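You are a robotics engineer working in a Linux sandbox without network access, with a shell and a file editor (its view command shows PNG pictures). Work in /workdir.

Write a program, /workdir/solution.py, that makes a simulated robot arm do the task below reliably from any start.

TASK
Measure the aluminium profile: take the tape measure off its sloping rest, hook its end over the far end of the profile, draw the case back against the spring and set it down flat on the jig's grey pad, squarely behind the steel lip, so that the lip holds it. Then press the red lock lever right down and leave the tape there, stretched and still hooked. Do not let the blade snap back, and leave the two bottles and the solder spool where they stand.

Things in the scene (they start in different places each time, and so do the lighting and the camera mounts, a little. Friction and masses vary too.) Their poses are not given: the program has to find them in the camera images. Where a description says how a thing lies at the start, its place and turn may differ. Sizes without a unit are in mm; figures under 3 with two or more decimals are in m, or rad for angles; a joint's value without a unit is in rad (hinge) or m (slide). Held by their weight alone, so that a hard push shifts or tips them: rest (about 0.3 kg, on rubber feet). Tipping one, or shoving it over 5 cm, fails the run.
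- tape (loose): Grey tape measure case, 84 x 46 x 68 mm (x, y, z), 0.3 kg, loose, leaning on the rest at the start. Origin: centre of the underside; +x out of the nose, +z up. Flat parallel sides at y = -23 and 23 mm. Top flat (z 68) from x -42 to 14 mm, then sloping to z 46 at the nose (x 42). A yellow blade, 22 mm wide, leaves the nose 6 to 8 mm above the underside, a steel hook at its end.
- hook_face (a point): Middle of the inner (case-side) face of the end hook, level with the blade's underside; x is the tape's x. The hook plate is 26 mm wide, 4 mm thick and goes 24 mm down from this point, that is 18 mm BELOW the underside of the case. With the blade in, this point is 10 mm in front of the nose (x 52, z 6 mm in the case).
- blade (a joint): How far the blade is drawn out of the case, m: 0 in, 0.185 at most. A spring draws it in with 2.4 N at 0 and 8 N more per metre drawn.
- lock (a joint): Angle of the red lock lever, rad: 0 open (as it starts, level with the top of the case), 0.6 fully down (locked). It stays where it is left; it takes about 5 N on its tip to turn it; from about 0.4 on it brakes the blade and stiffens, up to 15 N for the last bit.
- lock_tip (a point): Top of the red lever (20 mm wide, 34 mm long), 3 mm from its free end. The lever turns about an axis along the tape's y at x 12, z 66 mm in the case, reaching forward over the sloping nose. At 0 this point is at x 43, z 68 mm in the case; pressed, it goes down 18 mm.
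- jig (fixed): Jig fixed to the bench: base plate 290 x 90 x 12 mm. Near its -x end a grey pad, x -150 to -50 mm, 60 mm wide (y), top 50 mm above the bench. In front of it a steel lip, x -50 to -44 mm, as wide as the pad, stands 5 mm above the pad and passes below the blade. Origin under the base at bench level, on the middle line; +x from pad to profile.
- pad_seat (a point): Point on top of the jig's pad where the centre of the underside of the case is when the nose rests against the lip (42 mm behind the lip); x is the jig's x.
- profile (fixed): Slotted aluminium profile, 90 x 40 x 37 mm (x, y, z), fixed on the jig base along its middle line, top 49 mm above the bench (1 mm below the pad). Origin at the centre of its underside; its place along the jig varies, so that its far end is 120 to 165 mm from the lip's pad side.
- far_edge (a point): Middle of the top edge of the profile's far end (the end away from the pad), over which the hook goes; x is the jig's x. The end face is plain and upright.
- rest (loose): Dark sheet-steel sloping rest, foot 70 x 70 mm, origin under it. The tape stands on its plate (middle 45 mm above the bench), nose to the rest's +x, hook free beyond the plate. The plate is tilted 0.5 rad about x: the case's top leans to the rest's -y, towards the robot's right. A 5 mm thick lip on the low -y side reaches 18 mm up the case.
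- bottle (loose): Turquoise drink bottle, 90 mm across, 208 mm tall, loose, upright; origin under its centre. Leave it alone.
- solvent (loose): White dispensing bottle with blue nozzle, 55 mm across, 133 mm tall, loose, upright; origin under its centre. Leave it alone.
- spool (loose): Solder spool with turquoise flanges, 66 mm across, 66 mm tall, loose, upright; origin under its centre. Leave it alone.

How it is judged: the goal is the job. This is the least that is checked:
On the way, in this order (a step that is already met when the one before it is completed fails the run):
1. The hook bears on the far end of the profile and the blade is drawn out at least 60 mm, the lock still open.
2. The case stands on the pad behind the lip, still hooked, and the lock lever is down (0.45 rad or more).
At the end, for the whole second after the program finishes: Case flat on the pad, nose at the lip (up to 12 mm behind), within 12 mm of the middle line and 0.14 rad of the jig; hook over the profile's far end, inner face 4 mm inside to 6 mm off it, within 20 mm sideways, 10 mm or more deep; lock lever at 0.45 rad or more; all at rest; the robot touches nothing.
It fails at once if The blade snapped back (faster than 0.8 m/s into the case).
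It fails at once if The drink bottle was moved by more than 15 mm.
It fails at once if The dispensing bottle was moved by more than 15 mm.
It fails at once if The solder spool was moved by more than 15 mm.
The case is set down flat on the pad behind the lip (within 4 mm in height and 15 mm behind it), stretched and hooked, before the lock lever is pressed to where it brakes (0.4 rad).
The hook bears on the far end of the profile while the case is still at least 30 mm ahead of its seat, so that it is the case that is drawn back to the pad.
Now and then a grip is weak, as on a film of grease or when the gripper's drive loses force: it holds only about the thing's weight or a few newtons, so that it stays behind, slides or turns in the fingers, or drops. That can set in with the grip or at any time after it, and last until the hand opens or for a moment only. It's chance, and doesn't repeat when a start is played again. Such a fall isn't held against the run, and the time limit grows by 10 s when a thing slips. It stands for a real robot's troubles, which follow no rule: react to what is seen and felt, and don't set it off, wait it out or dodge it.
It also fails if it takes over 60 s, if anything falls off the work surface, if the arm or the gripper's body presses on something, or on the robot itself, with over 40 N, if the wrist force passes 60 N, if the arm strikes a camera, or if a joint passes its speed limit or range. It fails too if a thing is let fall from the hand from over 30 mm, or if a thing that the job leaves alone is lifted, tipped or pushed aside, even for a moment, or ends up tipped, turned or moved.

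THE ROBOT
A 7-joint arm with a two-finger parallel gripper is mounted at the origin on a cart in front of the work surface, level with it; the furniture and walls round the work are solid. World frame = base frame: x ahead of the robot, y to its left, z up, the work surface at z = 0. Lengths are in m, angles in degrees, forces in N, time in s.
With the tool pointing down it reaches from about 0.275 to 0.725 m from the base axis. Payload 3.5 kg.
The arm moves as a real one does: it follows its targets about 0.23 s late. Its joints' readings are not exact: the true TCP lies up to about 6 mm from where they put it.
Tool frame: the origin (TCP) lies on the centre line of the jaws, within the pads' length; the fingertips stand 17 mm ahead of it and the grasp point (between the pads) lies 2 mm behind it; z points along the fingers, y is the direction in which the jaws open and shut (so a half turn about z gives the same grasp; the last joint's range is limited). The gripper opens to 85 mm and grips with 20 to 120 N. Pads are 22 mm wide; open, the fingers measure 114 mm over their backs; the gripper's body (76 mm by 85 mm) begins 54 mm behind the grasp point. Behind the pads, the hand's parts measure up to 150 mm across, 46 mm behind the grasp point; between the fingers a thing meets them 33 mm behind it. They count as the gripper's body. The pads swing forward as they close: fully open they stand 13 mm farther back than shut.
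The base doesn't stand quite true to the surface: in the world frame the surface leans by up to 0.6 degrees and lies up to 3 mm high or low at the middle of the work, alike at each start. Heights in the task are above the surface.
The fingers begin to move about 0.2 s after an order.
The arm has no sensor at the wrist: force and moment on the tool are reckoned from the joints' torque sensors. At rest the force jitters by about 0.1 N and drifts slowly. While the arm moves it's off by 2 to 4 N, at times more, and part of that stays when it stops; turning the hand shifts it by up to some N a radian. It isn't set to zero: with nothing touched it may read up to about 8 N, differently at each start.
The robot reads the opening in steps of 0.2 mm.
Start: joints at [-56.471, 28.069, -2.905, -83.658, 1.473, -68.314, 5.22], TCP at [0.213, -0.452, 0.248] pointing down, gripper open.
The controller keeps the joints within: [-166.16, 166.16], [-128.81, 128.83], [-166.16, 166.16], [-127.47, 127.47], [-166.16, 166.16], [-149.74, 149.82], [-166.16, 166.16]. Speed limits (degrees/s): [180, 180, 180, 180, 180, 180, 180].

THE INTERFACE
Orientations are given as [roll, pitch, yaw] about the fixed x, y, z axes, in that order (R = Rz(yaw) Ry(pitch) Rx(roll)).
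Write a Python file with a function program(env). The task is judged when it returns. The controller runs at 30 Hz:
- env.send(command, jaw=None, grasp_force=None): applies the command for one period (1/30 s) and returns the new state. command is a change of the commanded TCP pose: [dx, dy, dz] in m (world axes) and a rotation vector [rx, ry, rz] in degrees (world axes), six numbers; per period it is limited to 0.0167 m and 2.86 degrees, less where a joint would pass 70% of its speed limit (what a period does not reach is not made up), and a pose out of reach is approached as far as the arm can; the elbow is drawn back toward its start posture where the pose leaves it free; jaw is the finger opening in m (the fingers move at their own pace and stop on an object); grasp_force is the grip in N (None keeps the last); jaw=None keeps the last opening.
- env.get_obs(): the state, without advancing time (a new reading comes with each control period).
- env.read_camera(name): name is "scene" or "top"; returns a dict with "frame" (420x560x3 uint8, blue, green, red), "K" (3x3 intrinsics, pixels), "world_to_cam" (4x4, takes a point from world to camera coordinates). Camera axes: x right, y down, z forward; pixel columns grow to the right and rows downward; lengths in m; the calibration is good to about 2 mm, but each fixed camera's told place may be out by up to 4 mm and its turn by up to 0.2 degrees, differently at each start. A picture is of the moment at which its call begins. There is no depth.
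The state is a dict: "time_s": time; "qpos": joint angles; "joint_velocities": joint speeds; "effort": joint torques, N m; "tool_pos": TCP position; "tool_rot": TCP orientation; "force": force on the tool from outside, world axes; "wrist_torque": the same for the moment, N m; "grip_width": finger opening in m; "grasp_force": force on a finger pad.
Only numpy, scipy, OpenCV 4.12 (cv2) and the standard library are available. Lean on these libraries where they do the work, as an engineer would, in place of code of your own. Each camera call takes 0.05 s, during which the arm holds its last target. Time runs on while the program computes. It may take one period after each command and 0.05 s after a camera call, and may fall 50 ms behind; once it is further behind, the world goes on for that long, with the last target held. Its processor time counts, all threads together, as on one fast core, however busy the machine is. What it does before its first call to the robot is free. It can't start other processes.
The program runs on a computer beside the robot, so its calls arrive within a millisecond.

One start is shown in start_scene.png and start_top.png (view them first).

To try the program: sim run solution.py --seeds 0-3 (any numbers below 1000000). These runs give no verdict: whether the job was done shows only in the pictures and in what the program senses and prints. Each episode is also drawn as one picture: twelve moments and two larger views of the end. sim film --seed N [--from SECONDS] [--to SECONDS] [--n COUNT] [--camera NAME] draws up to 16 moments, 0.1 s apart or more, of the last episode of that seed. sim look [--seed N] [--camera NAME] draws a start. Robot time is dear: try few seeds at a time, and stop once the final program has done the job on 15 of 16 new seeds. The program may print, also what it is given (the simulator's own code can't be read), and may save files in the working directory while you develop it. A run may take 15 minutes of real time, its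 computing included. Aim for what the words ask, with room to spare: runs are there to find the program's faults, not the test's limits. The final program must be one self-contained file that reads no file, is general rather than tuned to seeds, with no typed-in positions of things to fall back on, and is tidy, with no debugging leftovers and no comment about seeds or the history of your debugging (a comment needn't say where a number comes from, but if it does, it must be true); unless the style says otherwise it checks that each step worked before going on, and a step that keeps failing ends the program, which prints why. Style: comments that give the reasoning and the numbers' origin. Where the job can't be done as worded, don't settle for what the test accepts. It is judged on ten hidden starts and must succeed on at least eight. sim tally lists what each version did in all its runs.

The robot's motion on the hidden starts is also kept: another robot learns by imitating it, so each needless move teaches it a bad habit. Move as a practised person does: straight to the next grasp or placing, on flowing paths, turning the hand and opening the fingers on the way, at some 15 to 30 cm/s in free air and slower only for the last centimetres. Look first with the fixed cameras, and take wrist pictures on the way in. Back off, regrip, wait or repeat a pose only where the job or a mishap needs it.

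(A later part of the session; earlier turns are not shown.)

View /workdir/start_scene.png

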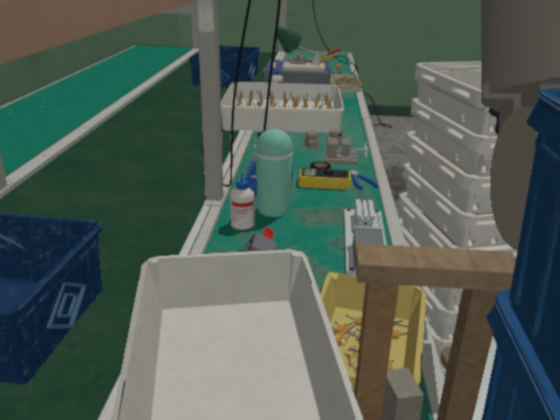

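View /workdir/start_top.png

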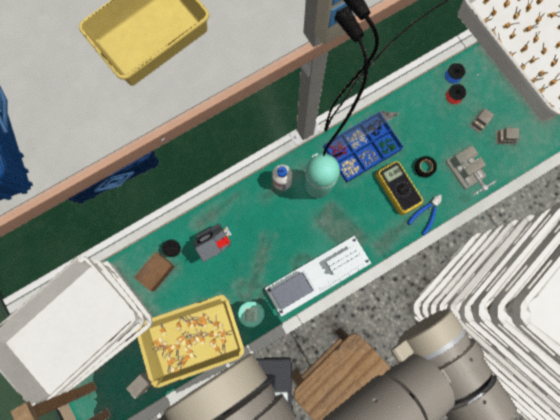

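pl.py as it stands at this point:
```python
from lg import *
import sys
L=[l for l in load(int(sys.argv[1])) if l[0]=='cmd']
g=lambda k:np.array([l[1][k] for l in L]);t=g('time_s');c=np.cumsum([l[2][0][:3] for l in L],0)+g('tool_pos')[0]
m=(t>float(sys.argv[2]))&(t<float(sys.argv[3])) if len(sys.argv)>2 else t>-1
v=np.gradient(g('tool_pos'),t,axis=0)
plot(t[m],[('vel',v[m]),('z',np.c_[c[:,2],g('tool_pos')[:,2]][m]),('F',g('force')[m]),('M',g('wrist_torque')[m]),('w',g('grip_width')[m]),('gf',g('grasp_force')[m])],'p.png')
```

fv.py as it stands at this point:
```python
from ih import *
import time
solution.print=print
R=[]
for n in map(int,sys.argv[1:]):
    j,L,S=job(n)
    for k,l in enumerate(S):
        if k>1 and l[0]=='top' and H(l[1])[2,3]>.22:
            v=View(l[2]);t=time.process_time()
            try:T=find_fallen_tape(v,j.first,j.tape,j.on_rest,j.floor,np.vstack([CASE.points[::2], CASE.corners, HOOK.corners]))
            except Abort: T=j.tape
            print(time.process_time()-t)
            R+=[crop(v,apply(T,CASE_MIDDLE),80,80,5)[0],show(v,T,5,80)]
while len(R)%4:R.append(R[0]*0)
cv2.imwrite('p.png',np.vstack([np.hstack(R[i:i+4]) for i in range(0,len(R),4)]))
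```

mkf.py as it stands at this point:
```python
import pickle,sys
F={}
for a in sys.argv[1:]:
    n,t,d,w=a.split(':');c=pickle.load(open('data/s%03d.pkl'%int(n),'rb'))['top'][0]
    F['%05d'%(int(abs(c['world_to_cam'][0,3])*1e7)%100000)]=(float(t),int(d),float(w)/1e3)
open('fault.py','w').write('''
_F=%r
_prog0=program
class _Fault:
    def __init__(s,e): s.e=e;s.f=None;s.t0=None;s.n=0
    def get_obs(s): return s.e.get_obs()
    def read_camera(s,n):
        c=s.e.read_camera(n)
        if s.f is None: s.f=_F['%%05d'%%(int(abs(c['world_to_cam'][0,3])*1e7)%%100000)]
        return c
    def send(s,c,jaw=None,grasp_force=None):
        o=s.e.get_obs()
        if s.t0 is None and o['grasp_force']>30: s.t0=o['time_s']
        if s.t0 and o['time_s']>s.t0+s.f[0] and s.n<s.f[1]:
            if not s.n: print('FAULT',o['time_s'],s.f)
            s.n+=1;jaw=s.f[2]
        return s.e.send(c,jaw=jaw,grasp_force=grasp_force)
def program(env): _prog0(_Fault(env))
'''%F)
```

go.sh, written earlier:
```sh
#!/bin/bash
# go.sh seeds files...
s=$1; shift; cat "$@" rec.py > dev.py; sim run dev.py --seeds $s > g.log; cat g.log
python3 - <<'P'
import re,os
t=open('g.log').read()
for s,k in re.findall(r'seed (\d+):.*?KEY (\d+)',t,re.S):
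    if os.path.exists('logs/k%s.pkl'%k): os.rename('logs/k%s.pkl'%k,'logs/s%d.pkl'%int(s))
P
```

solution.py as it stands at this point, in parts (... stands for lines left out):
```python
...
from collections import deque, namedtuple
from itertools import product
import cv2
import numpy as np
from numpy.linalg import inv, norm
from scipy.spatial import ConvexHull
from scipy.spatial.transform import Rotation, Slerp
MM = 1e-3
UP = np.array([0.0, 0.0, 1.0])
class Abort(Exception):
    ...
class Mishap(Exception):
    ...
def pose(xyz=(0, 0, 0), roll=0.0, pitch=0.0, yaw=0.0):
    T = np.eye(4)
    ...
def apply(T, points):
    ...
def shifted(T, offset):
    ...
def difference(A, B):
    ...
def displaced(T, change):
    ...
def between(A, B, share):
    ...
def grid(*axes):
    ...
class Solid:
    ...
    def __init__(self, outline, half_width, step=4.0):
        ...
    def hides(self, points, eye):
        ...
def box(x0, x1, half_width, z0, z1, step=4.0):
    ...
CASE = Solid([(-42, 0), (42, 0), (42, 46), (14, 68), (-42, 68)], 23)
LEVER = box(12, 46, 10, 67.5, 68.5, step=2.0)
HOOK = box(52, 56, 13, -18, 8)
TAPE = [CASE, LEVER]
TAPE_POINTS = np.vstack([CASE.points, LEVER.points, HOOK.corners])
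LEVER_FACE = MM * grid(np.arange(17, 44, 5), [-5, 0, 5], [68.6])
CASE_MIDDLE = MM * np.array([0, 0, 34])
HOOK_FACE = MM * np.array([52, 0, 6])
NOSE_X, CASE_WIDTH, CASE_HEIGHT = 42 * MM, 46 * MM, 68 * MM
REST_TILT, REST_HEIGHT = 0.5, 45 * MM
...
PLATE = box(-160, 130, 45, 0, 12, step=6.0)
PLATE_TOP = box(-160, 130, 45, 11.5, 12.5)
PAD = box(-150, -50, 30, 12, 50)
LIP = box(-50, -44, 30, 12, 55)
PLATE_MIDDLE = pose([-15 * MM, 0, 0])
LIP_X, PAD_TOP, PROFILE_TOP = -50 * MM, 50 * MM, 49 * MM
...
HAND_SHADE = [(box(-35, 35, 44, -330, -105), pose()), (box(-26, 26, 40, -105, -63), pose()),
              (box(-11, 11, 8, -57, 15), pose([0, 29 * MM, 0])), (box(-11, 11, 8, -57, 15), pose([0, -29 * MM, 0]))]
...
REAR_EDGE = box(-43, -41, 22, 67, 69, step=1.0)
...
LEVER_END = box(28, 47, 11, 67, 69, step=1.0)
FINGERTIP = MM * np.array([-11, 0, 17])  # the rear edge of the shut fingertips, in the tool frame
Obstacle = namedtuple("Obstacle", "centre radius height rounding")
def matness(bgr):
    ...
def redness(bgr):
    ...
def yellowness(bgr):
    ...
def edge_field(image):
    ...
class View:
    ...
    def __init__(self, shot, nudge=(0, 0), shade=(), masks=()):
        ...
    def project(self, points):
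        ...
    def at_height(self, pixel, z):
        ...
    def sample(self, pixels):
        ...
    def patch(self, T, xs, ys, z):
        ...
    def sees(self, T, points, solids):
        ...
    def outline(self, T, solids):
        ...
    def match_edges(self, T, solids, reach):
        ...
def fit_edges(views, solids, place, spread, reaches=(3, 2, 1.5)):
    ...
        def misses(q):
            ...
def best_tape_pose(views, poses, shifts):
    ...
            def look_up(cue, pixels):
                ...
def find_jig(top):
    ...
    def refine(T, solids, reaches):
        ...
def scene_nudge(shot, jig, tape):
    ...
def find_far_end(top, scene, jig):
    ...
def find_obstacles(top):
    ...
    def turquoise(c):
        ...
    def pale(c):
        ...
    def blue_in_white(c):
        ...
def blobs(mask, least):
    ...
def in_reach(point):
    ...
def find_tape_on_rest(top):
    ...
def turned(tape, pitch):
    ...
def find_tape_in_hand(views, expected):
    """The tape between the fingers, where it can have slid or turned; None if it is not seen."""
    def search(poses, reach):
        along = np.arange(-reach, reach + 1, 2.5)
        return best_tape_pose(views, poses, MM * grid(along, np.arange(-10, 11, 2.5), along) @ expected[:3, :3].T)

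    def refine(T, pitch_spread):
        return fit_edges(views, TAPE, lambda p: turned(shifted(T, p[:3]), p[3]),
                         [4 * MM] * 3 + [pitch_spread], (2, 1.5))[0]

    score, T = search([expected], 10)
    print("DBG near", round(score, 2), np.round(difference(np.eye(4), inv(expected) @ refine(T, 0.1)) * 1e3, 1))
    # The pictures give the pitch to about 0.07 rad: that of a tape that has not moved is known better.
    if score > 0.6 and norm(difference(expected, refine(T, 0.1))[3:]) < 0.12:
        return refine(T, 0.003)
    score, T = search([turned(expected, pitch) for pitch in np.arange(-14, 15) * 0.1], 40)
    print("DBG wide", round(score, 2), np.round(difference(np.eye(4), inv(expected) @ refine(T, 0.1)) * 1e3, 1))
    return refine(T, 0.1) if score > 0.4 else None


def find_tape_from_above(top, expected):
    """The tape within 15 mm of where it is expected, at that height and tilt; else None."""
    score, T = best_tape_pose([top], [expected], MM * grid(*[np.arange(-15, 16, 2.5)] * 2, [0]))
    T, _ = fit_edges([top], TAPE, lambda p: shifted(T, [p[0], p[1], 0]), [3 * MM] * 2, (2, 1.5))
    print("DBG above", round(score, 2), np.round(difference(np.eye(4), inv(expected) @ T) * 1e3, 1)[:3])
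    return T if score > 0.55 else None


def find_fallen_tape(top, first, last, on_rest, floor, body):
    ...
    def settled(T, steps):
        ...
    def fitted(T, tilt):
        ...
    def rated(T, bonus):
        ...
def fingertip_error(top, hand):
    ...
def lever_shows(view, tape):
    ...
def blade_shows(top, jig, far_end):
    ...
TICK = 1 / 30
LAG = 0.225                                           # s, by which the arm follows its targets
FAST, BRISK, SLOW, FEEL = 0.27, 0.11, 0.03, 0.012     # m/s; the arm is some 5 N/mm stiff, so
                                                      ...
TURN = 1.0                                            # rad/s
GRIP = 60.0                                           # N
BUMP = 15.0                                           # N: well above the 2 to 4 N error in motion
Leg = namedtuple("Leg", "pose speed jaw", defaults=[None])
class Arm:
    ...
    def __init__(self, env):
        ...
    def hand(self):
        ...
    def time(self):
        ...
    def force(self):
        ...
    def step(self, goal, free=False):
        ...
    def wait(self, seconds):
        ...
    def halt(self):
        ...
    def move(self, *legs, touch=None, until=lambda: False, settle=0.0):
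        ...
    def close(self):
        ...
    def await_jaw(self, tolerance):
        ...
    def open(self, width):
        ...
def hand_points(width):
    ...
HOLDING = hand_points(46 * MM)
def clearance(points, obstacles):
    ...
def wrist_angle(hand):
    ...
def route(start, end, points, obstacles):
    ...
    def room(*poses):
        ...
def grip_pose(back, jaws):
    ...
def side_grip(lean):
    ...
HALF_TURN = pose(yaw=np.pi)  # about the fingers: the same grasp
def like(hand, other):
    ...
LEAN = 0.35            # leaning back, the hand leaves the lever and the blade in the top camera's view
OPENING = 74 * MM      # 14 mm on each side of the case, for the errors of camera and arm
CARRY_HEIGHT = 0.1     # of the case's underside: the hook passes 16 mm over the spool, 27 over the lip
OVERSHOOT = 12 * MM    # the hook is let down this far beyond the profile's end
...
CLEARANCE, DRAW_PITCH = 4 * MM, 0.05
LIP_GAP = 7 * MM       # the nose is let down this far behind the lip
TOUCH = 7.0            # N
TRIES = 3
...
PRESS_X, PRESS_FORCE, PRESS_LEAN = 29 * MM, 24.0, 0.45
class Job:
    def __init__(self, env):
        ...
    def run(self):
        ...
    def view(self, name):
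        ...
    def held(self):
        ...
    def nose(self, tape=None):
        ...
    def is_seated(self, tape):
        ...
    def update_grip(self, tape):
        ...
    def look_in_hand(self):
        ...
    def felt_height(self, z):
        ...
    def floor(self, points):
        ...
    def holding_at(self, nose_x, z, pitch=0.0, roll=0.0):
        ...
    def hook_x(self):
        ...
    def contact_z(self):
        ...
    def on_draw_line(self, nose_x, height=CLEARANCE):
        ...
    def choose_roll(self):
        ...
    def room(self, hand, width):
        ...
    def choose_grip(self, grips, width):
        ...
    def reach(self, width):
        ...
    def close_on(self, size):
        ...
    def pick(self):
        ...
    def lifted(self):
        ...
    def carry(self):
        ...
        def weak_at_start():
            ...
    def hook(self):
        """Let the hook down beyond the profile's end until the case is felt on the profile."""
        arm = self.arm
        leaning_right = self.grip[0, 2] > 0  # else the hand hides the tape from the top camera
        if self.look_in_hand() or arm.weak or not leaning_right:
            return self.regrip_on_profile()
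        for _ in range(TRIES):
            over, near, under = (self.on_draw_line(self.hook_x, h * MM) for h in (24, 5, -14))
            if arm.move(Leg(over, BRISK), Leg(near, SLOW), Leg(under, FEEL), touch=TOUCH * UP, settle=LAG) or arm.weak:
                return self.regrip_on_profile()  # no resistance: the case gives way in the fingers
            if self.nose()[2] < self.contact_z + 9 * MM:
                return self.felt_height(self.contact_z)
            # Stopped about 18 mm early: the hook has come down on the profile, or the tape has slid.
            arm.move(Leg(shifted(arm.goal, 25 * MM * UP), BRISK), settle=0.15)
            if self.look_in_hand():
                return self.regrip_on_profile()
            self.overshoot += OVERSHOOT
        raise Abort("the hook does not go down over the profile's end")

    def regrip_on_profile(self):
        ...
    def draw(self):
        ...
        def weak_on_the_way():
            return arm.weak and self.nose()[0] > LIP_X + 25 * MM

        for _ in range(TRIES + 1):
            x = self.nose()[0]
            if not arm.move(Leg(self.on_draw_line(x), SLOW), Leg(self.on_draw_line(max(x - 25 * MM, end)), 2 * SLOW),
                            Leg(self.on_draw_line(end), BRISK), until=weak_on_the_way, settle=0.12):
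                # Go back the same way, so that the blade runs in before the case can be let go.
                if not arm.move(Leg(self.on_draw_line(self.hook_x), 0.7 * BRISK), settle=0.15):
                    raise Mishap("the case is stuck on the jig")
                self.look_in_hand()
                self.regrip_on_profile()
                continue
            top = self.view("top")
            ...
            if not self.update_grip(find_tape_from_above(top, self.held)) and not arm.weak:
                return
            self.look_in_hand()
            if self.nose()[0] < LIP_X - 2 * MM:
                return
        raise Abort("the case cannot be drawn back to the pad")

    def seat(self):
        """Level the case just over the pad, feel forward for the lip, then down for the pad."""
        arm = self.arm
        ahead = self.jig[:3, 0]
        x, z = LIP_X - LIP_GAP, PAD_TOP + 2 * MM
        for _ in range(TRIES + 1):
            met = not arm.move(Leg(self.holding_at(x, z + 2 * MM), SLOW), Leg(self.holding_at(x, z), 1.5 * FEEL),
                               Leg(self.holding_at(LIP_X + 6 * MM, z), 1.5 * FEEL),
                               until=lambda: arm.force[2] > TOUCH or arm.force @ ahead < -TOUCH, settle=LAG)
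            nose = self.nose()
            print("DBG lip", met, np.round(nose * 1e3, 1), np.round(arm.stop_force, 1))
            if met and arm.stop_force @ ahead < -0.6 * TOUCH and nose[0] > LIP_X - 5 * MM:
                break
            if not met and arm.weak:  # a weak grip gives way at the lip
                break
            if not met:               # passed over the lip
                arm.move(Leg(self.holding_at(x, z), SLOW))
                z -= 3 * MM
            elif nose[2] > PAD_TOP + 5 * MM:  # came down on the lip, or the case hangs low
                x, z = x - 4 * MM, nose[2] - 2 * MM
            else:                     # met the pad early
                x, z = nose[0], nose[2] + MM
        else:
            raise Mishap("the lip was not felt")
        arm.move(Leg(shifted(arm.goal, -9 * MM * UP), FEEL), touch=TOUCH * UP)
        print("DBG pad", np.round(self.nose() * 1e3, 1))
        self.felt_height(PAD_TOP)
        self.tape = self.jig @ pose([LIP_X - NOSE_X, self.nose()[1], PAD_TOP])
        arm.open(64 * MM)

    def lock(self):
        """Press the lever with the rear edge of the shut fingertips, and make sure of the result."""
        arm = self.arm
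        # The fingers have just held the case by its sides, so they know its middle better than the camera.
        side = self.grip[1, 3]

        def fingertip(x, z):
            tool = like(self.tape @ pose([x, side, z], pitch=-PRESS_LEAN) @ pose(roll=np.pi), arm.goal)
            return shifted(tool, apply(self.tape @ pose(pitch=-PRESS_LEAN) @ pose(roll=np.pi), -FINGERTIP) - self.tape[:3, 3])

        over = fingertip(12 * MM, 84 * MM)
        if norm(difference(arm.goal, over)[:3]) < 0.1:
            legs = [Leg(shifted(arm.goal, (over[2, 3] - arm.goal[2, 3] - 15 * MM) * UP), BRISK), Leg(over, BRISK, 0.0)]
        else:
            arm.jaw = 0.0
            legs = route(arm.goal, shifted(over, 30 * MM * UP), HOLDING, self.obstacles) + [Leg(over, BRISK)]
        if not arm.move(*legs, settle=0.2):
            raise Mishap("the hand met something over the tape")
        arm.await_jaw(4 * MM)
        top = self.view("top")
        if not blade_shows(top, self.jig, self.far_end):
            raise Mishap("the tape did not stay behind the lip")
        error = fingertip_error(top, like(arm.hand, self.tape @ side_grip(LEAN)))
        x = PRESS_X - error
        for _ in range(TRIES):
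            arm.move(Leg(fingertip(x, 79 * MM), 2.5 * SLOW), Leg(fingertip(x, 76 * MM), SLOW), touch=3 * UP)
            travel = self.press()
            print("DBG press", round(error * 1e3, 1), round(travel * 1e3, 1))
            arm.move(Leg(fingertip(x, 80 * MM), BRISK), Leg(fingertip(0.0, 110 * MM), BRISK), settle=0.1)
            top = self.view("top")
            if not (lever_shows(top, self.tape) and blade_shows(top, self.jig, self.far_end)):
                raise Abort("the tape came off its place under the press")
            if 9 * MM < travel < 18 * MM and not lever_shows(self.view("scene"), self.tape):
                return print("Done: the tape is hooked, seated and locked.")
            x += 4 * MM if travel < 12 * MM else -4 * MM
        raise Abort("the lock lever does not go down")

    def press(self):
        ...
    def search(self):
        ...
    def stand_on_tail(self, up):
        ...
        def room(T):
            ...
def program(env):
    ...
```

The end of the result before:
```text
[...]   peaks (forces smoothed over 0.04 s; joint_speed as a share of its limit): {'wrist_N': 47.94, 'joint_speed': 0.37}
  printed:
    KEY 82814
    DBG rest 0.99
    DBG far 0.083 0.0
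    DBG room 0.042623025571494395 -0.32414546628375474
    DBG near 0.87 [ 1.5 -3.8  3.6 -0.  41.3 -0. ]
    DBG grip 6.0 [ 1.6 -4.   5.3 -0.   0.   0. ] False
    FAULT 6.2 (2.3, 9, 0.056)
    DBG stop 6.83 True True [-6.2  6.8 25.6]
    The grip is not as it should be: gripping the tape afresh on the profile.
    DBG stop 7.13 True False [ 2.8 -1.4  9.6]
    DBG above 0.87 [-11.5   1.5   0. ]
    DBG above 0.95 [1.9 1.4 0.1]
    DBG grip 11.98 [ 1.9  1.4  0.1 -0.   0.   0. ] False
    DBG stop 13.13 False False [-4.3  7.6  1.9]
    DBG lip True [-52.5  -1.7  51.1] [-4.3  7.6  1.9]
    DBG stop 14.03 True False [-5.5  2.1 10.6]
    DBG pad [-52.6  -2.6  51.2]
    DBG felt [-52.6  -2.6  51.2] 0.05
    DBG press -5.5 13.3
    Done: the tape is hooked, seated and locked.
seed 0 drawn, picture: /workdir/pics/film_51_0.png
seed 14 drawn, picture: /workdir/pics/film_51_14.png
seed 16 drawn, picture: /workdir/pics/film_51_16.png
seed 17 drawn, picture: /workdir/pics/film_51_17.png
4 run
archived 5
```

```bash
cd /workdir; python3 pl.py 16 8 14; cp p.png p1.png; sim film --seed 16 --from 8.9 --to 12.6 --n 12 --camera top; python3 fv.py 16 14 0; ls -t pics | head -1
```

View /workdir/p1.png

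View /workdir/p.png

```text
picture: /workdir/pics/part_1_16.png
DBG rest 1.08
DBG far 0.077 0.0
DBG fallen 3 [0.31 1.16 1.08 1.16 1.06 1.11 1.03 1.06 1.05 0.55 0.67 0.63 0.64] [ 0.499 -0.356  0.015] [-0.01 -0.07 -1.06]
3.741675662
DBG rest 1.05
DBG far 0.10200000000000001 0.0
DBG fallen 4 [0.29 0.93 0.96 0.92 0.94 0.43 0.77 0.56 0.7  0.65 0.66 0.63 0.54] [ 0.49  -0.262  0.056] [-0.01 -0.2  -1.4 ]
5.130798416999999
DBG rest 0.99
DBG far 0.109 0.0
DBG fallen 2 [0.32 1.12 1.   0.7  0.8  0.73 0.65 0.71 0.52 0.4  0.58 0.67 0.6 ] [ 0.549 -0.094  0.008] [-0.01 -0.2  -1.29]
2.9483250319999996
part_1_16.png
```

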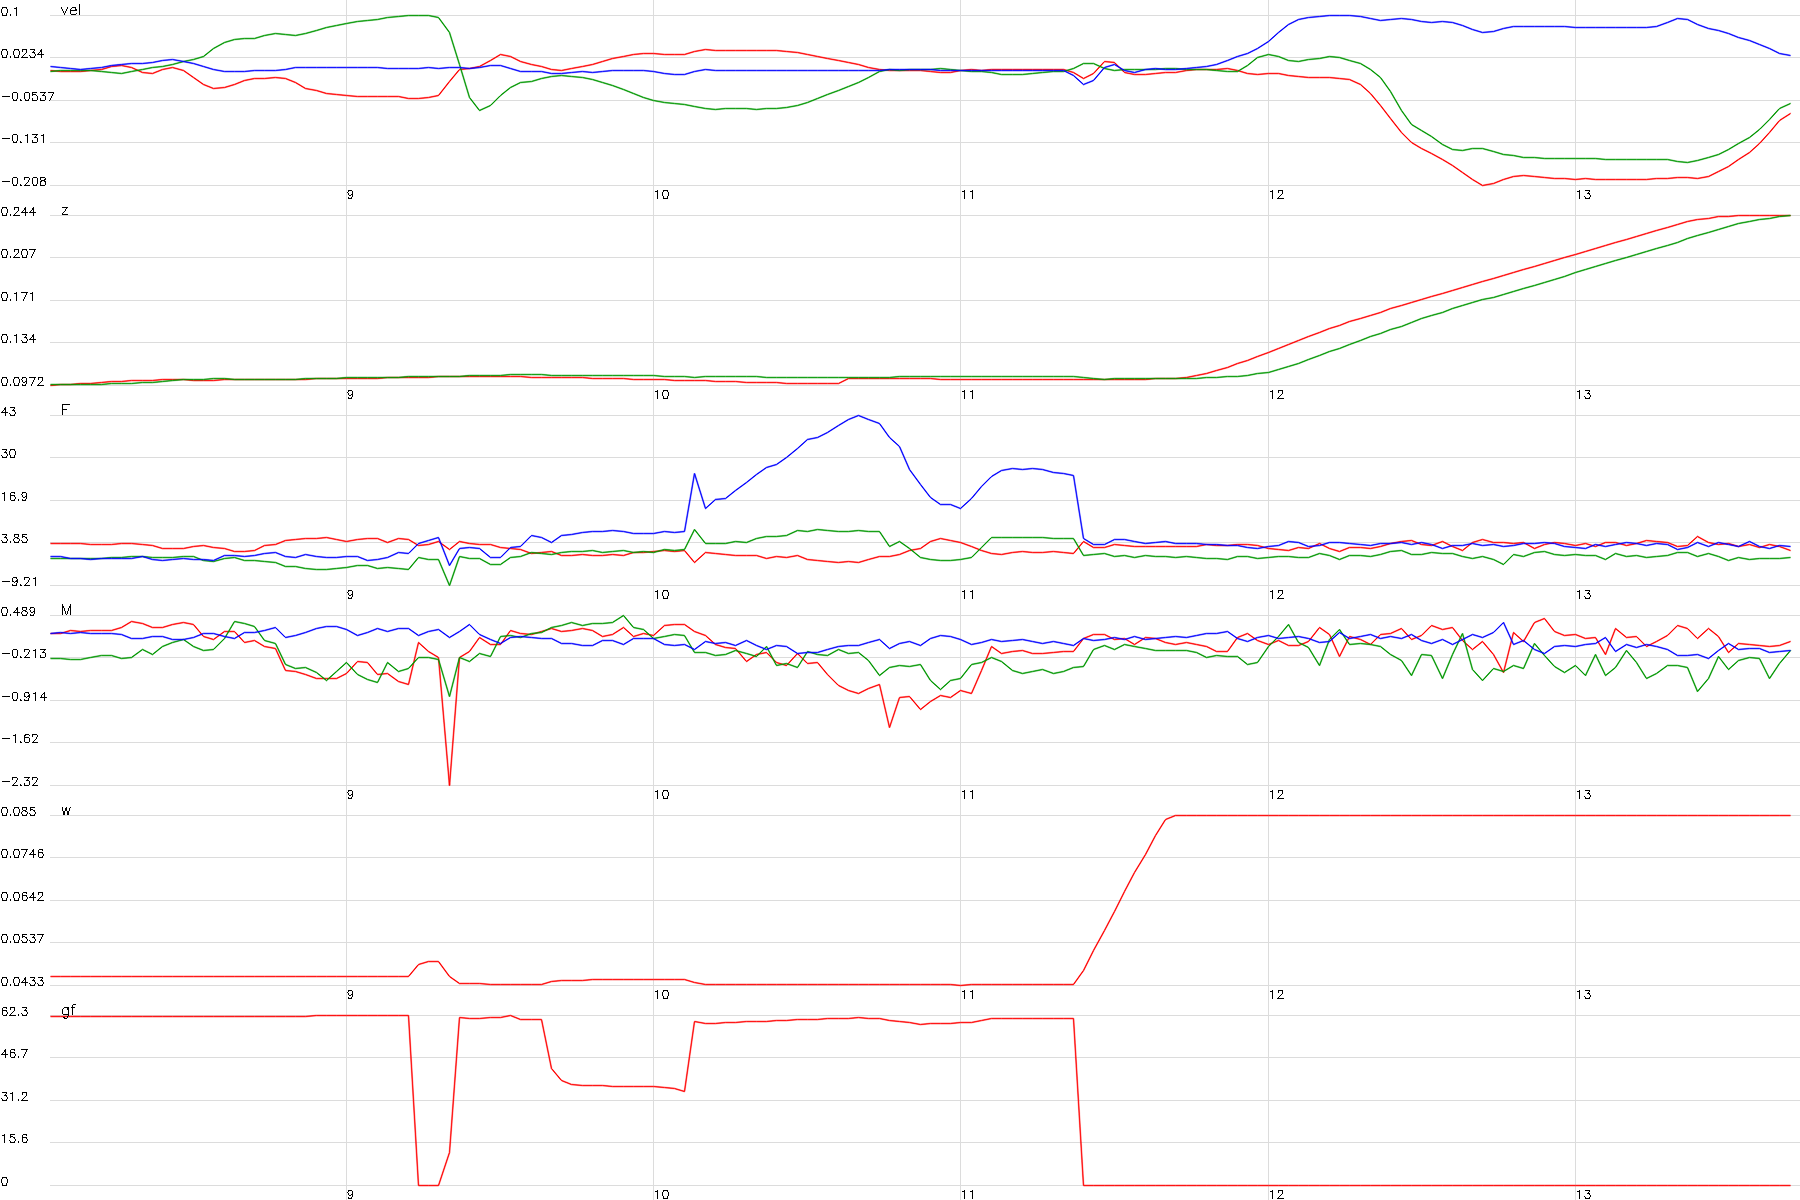

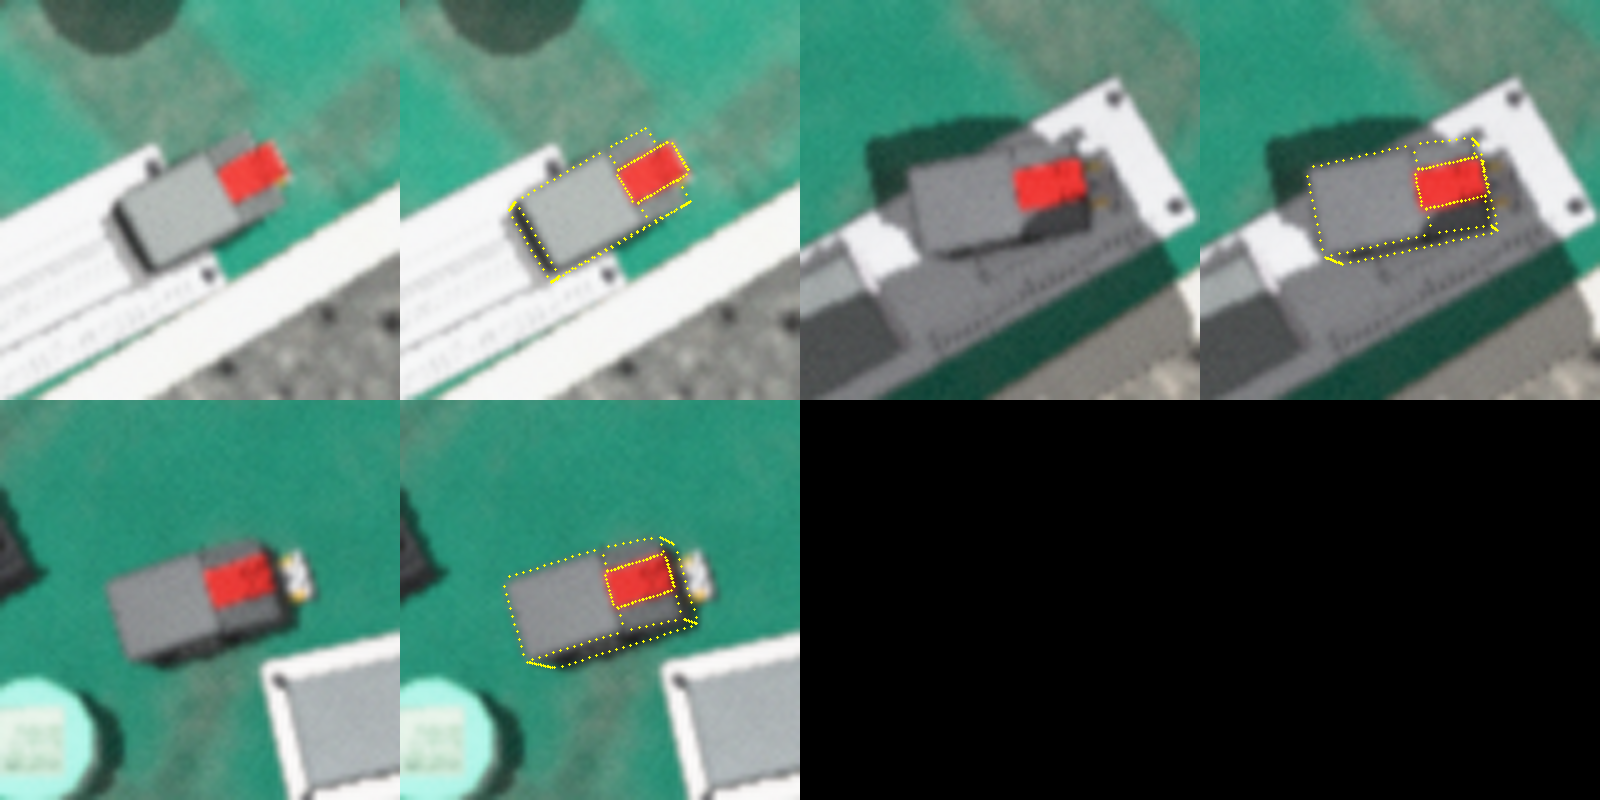

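```bash
cd /workdir; python3 - <<'E'
s=open('solution.py').read()
def cut(a,b,new):
    global s
    i=s.index(a);j=s.index(b,i) if b else len(s);s=s[:i]+new+s[j:]
def rep(a,b):
    global s
    assert a in s,a
    s=s.replace(a,b)
cut("                # Go back the same way","            top = self.view","""                self.let_blade_in()
                self.look_in_hand()
                self.regrip_on_profile()
                continue
""")
rep('''    def seat(self):''','''    def let_blade_in(self):
        """Take a slipping case forward again, so that it can be let go without the blade snapping.

        The hand keeps its height, as lifting it could free the hook, and only yields to what drags.
        """
        arm = self.arm
        self.look_in_hand()
        for _ in range(2 * TRIES):
            way = (self.hook_x - self.nose()[0]) * self.jig[:3, 0]
            if arm.move(Leg(shifted(arm.goal, way + 1.5 * MM * UP), 2 * SLOW), settle=0.15):
                return
        raise Mishap("the case is stuck on the jig")

    def seat(self):''')
rep("        return best_tape_pose(views, poses, MM * grid(along, np.arange(-10, 11, 2.5), along) @ expected[:3, :3].T)","        shifts = MM * grid(along, np.arange(-10, 11, 2.5), along[along < 20])  # the palm stops it going up\n        return best_tape_pose(views, poses, shifts @ expected[:3, :3].T)")
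rep("* 0.1], 40)","* 0.1], 50)");rep("if score > 0.4 else None","if score > 0.55 else None")
rep('''            if arm.move(Leg(over, BRISK), Leg(near, SLOW), Leg(under, FEEL), touch=TOUCH * UP, settle=LAG) or arm.weak:
                return self.regrip_on_profile()  # no resistance: the case gives way in the fingers
''','''            unopposed = arm.move(Leg(over, BRISK), Leg(near, SLOW), Leg(under, FEEL),
                                 touch=TOUCH * UP, until=lambda: arm.weak, settle=LAG)
            if unopposed or arm.weak:  # the case gives way in the fingers
                self.look_in_hand()
                return self.regrip_on_profile()
''')
open('solution.py','w').write(s)
E
cat > lay.py <<'E'

_carry=Job.carry
def carry(self):
    if hasattr(self,'laid'): return _carry(self)
    self.laid=1;arm=self.arm
    left=self.far_end>.1
    T=pose([.58,-.13,.035] if left else [.56,-.09,.03],roll=1.0,yaw=-1.2 if left else -.7)
    if not left: T=pose([.56,-.08,.03],roll=-.95,yaw=-1.3)
    arm.weak=False
    arm.move(Leg(self.lifted(),BRISK),Leg(shifted(T,[0,0,.05])@self.grip,BRISK),Leg(T@self.grip,.06),settle=.2)
    arm.open(.085);arm.wait(.4);raise Mishap('LAID')
Job.carry=carry
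E
./go.sh 0,15 solution.py lay.py;  python3 fv.py 0 15 >/dev/null; python3 mkf.py 16:5.2:2:48 4:5.7:1:48; ./go.sh 16,4 solution.py fault.py
```

View /workdir/p.png

```text
seed 0: stopped at 6.23 s: the arm or the gripper's body pressed on something with over 40 N (arm upper2 on far_bench_goods_c19) (6.23 s, 0.12 s of it while the program computed)
  peaks (forces smoothed over 0.04 s; joint_speed as a share of its limit): {'wrist_N': 10.71, 'joint_speed': 0.68}
  printed:
    KEY 24224
    DBG rest 0.99
    DBG far 0.109 0.0
    DBG room 0.012936883227716132 -1.2189810119395674
seed 15: stopped at 10.53 s: the arm or the gripper's body pressed on something with over 40 N (arm upper2 on far_bench_goods_c9) (10.53 s, 0.16 s of it while the program computed)
  peaks (forces smoothed over 0.04 s; joint_speed as a share of its limit): {'wrist_N': 8.46, 'joint_speed': 0.69}
  printed:
    KEY 10276
    DBG rest 1.04
    DBG far 0.096 0.0
    DBG room 0.0426230255714944 -0.34716074507700834
    Mishap: LAID.
seed 0 drawn, picture: /workdir/pics/film_53_0.png
seed 15 drawn, picture: /workdir/pics/film_53_15.png
2 run
archived 6
seed 16: ran (24.49 s, 0.34 s of it while the program computed)
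  peaks (forces smoothed over 0.04 s; joint_speed as a share of its limit): {'wrist_N': 31.97, 'joint_speed': 0.55}
  printed:
    KEY 85333
    DBG rest 1.08
    DBG far 0.077 0.0
    DBG room 0.042623025571494395 -0.6729286550191914
    DBG near 0.94 [-1.1 -4.1  2.   0.  67.4 -0. ]
    DBG grip 5.48 [ 2.7 -4.3  0.8 -0.   0.  -0. ] False
    DBG stop 7.65 True False [-1.7 -0.   9.5]
    DBG felt [83.4 -1.9 50.1] 0.049
    FAULT 8.95 (5.2, 2, 0.048)
    DBG stop 9.18 False False [-1.4  1.7  4.8]
    DBG near 0.6 [ 11.1   0.9  -0.6  -0.  -62.2  -0. ]
    DBG wide 0.91 [16.   0.8 -3.6  0.  81.3 -0. ]
    DBG grip 9.45 [16.   0.8 -3.6  0.  81.3 -0. ] True
    DBG near 0.85 [-4.6  0.   1.2 -0.  22.9  0. ]
    DBG grip 10.81 [-3.2  0.   1.  -0.   0.1  0. ] True
    The grip is not as it should be: gripping the tape afresh on the profile.
    DBG stop 11.61 True False [-1.3  0.8 12.2]
    DBG above 1.05 [ 2.7 -0.5  0. ]
    DBG above 0.98 [1.9 0.  0.1]
    DBG grip 15.76 [ 1.9  0.   0.1  0.   0.  -0. ] False
    DBG stop 17.01 False False [-5.8  7.8  2.6]
    DBG lip True [-51.4  -1.5  50.7] [-5.8  7.8  2.6]
    DBG stop 17.94 True True [-2.8  1.1 15.4]
    DBG pad [-51.4  -3.4  49. ]
    DBG felt [-51.4  -3.4  49. ] 0.05
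    DBG press -0.5 12.3
    Done: the tape is hooked, seated and locked.
seed 4: ran (26.29 s, 0.11 s of it while the program computed)
  peaks (forces smoothed over 0.04 s; joint_speed as a share of its limit): {'wrist_N': 30.2, 'joint_speed': 0.6}
  printed:
    KEY 38857
    DBG rest 1.05
    DBG far 0.099 0.0
    DBG room 0.03188019371656614 -0.2339855280161412
    DBG near 0.77 [ 0.7 -6.3  3.7  0.  37.6 -0. ]
    DBG grip 6.04 [ 1.5 -6.4  4.6  0.   0.1 -0. ] False
    DBG stop 7.74 True False [-0.7  2.7  9.7]
    DBG felt [105.8  -2.6  52.2] 0.049
    FAULT 9.575 (5.7, 1, 0.048)
    DBG stop 9.81 False False [-0.3  1.9  3.3]
    DBG near 0.75 [ 5.8  0.8 -3.3 -0.   2.8 -0. ]
    DBG grip 10.07 [ 6.1  0.8 -3.5 -0.  -0.   0. ] True
    DBG near 0.89 [ -0.7   0.4  -0.5  -0.  -17.8  -0. ]
    DBG grip 12.51 [-1.8  0.4 -0.1 -0.  -0.   0. ] True
    The grip is not as it should be: gripping the tape afresh on the profile.
    DBG stop 13.34 True False [-0.6  0.5  7.4]
    DBG above 1.01 [ 2.6 -1.4  0. ]
    DBG above 0.96 [0.4 1.2 0. ]
    DBG grip 17.52 [ 0.4  1.2  0.  -0.   0.   0. ] False
    DBG stop 18.74 False False [-2.8  8.3  1.5]
    DBG lip True [-51.5  -1.4  51.3] [-2.8  8.3  1.5]
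    DBG stop 19.74 True False [-2.2  1.4  8.7]
    DBG pad [-51.5  -1.8  49.2]
    DBG felt [-51.5  -1.8  49.2] 0.05
    DBG press -4.0 11.7
    Done: the tape is hooked, seated and locked.
seed 4 drawn, picture: /workdir/pics/film_55_4.png
seed 16 drawn, picture: /workdir/pics/film_55_16.png
2 run
archived 7
Traceback (most recent call last):
  File "/workdir/fv.py", line 15, in <module>
    cv2.imwrite('p.png',np.vstack([np.hstack(R[i:i+4]) for i in range(0,len(R),4)]))
                        ~~~~~~~~~^^^^^^^^^^^^^^^^^^^^^^^^^^^^^^^^^^^^^^^^^^^^^^^^^^
ValueError: need at least one array to concatenate
```

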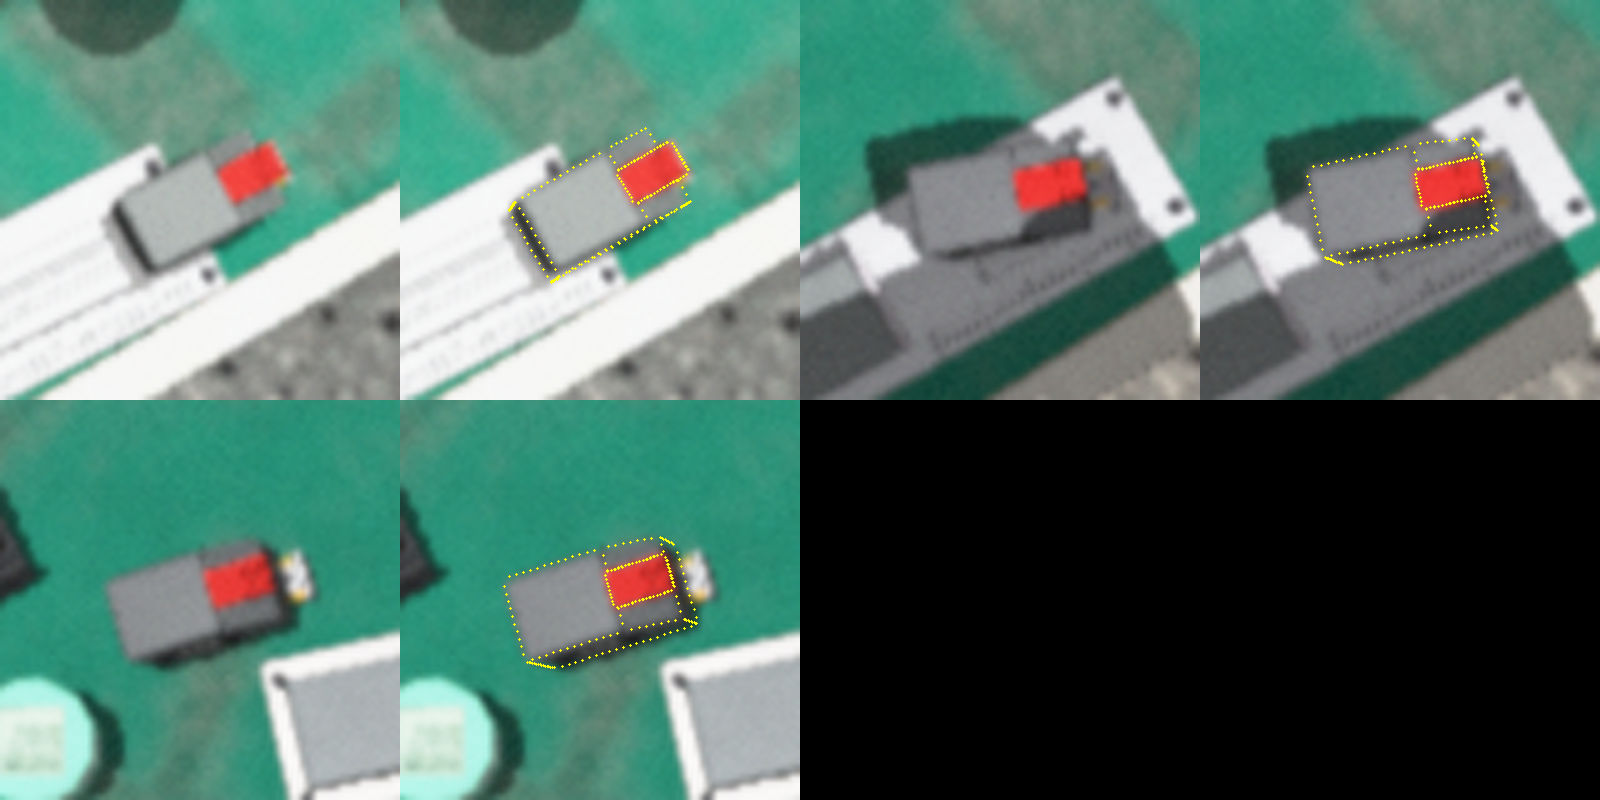

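```bash
cd /workdir; cat > q.py <<'E'
import glob,pickle,numpy as np
from scipy.optimize import least_squares
from scipy.spatial.transform import Rotation as Ro
def load(fn):
    f=open(fn,'rb');L=[]
    while True:
        try:L.append(pickle.load(f))
        except Exception:return L
np.set_printoptions(precision=2,suppress=True,linewidth=180)
def elbow(q):
    a,b=np.radians(q[:,0]),np.radians(q[:,1]);return np.c_[.4*np.sin(b)*np.cos(a),.4*np.sin(b)*np.sin(a),.36+.4*np.cos(b)]
if __name__=='__main__':
  for fn in sorted(glob.glob('arch/*/s*.pkl')):
    q=np.array([l[1]['qpos'] for l in load(fn) if l[0]=='cmd'])
    print(fn,'min',q.min(0).round(),'max',q.max(0).round(), 'last' ,q[-1].round() if '/6/' in fn else '')
E
python3 q.py
```

View /workdir/pics/film_53_0.png

View /workdir/pics/film_53_15.png

```text
arch/0/s2.pkl min [ -56.   14.  -32. -125.   -9.  -68.  -27.] max [ 23.  53.  32. -77.  63.   4.  83.] last 
arch/0/s3.pkl min [ -56.   23.  -25. -103.   -8.  -68.  -24.] max [ 12.  52.  18. -79.  37. -26.  66.] last 
arch/0/s4.pkl min [ -56.   22.  -28. -107.  -15.  -68.  -28.] max [ 26.  54.  19. -77.  36. -28.  97.] last 
arch/0/s5.pkl min [ -56.   15.  -42. -124.  -12.  -68.    3.] max [ 27.  69.  -3. -77.  27.  12.  81.] last 
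arch/0/s6.pkl min [ -56.   23.  -30. -109.   -6.  -68.  -35.] max [ 26.  50.  19. -84.  40. -28.  78.] last 
arch/0/s7.pkl min [ -56.   17.  -33. -118.  -10.  -69.  -30.] max [ 31.  52.  20. -82.  56. -10.  90.] last 
arch/1/s3.pkl min [ -56.   23.  -32. -104.   -7.  -68.  -24.] max [ 21.  52.  18. -79.  37. -22.  72.] last 
arch/1/s6.pkl min [ -56.   23.  -35. -110.   -8.  -68.  -35.] max [ 36.  51.  19. -84.  40. -23.  87.] last 
arch/2/s6.pkl min [ -56.   23.  -35. -109.   -9.  -68.  -37.] max [ 36.  52.  19. -84.  42. -21.  87.] last 
arch/3/s10.pkl min [ -56.   18.  -30. -116.   -9.  -68.  -37.] max [ 20.  54.  18. -77.  55. -18.  80.] last 
arch/3/s11.pkl min [ -56.   16.  -37. -122.  -10.  -68.  -45.] max [ 27.  51.  20. -84.  69. -11.  89.] last 
arch/3/s19.pkl min [ -56.   20.  -27. -108.  -17.  -68.  -26.] max [ 16.  54.  18. -73.  41. -22.  91.] last 
arch/3/s8.pkl min [ -56.   17.  -31. -122.   -7.  -68.  -26.] max [ 15.  53.  27. -77.  60.  -0.  71.] last 
arch/4/s12.pkl min [ -56.   16.  -33. -121.    2.  -69.  -27.] max [ 14.  47.  23. -80.  57.   1.  54.] last 
arch/4/s13.pkl min [ -56.   24.  -29. -100.  -13.  -68.  -23.] max [ 30.  52.  20. -83.  33. -31.  92.] last 
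arch/4/s15.pkl min [ -56.   19.  -32. -111.  -10.  -68.  -31.] max [ 29.  53.  18. -84.  45. -23.  90.] last 
arch/4/s18.pkl min [ -56.   25.  -32. -106.  -10.  -68.  -38.] max [ 31.  52.  21. -84.  34. -27.  91.] last 
arch/5/s0.pkl min [ -56.   14.  -31. -123.  -14.  -69.    3.] max [ 38.  64.  -3. -81.  24.   7. 103.] last 
arch/5/s14.pkl min [ -56.   15.  -39. -125.   -8.  -69.  -63.] max [ 32.  60.  12. -80.  87. -15.  85.] last 
arch/5/s16.pkl min [ -56.   15.  -41. -125.   -0.  -69.  -61.] max [ 34.  54.  16. -82.  89. -11.  62.] last 
arch/5/s17.pkl min [ -56.   22.  -25. -105.  -11.  -68.  -27.] max [ 11.  56.  18. -67.  41. -24.  74.] last 
arch/6/s0.pkl min [ -56.   14.  -58. -127.  -17.  -68.    5.] max [ 38.  93.  -3. -84.  24.  81. 138.] last [  29.   93.  -58. -127.  -16.   81.  138.]
arch/6/s15.pkl min [ -56.   19.  -18. -111. -107. -143.  -31.] max [ 20.  96.  84.  37.  45. -23.  75.] last [  11.   96.   38.   37.  -88. -130.   26.]
arch/7/s16.pkl min [ -56.   15.  -41. -125.    2.  -68.  -61.] max [ 34.  49.  16. -84.  89. -11.  62.] last 
arch/7/s4.pkl min [ -56.   22.  -28. -104.  -13.  -68.  -28.] max [ 21.  54.  19. -77.  36. -28.  88.] last
```

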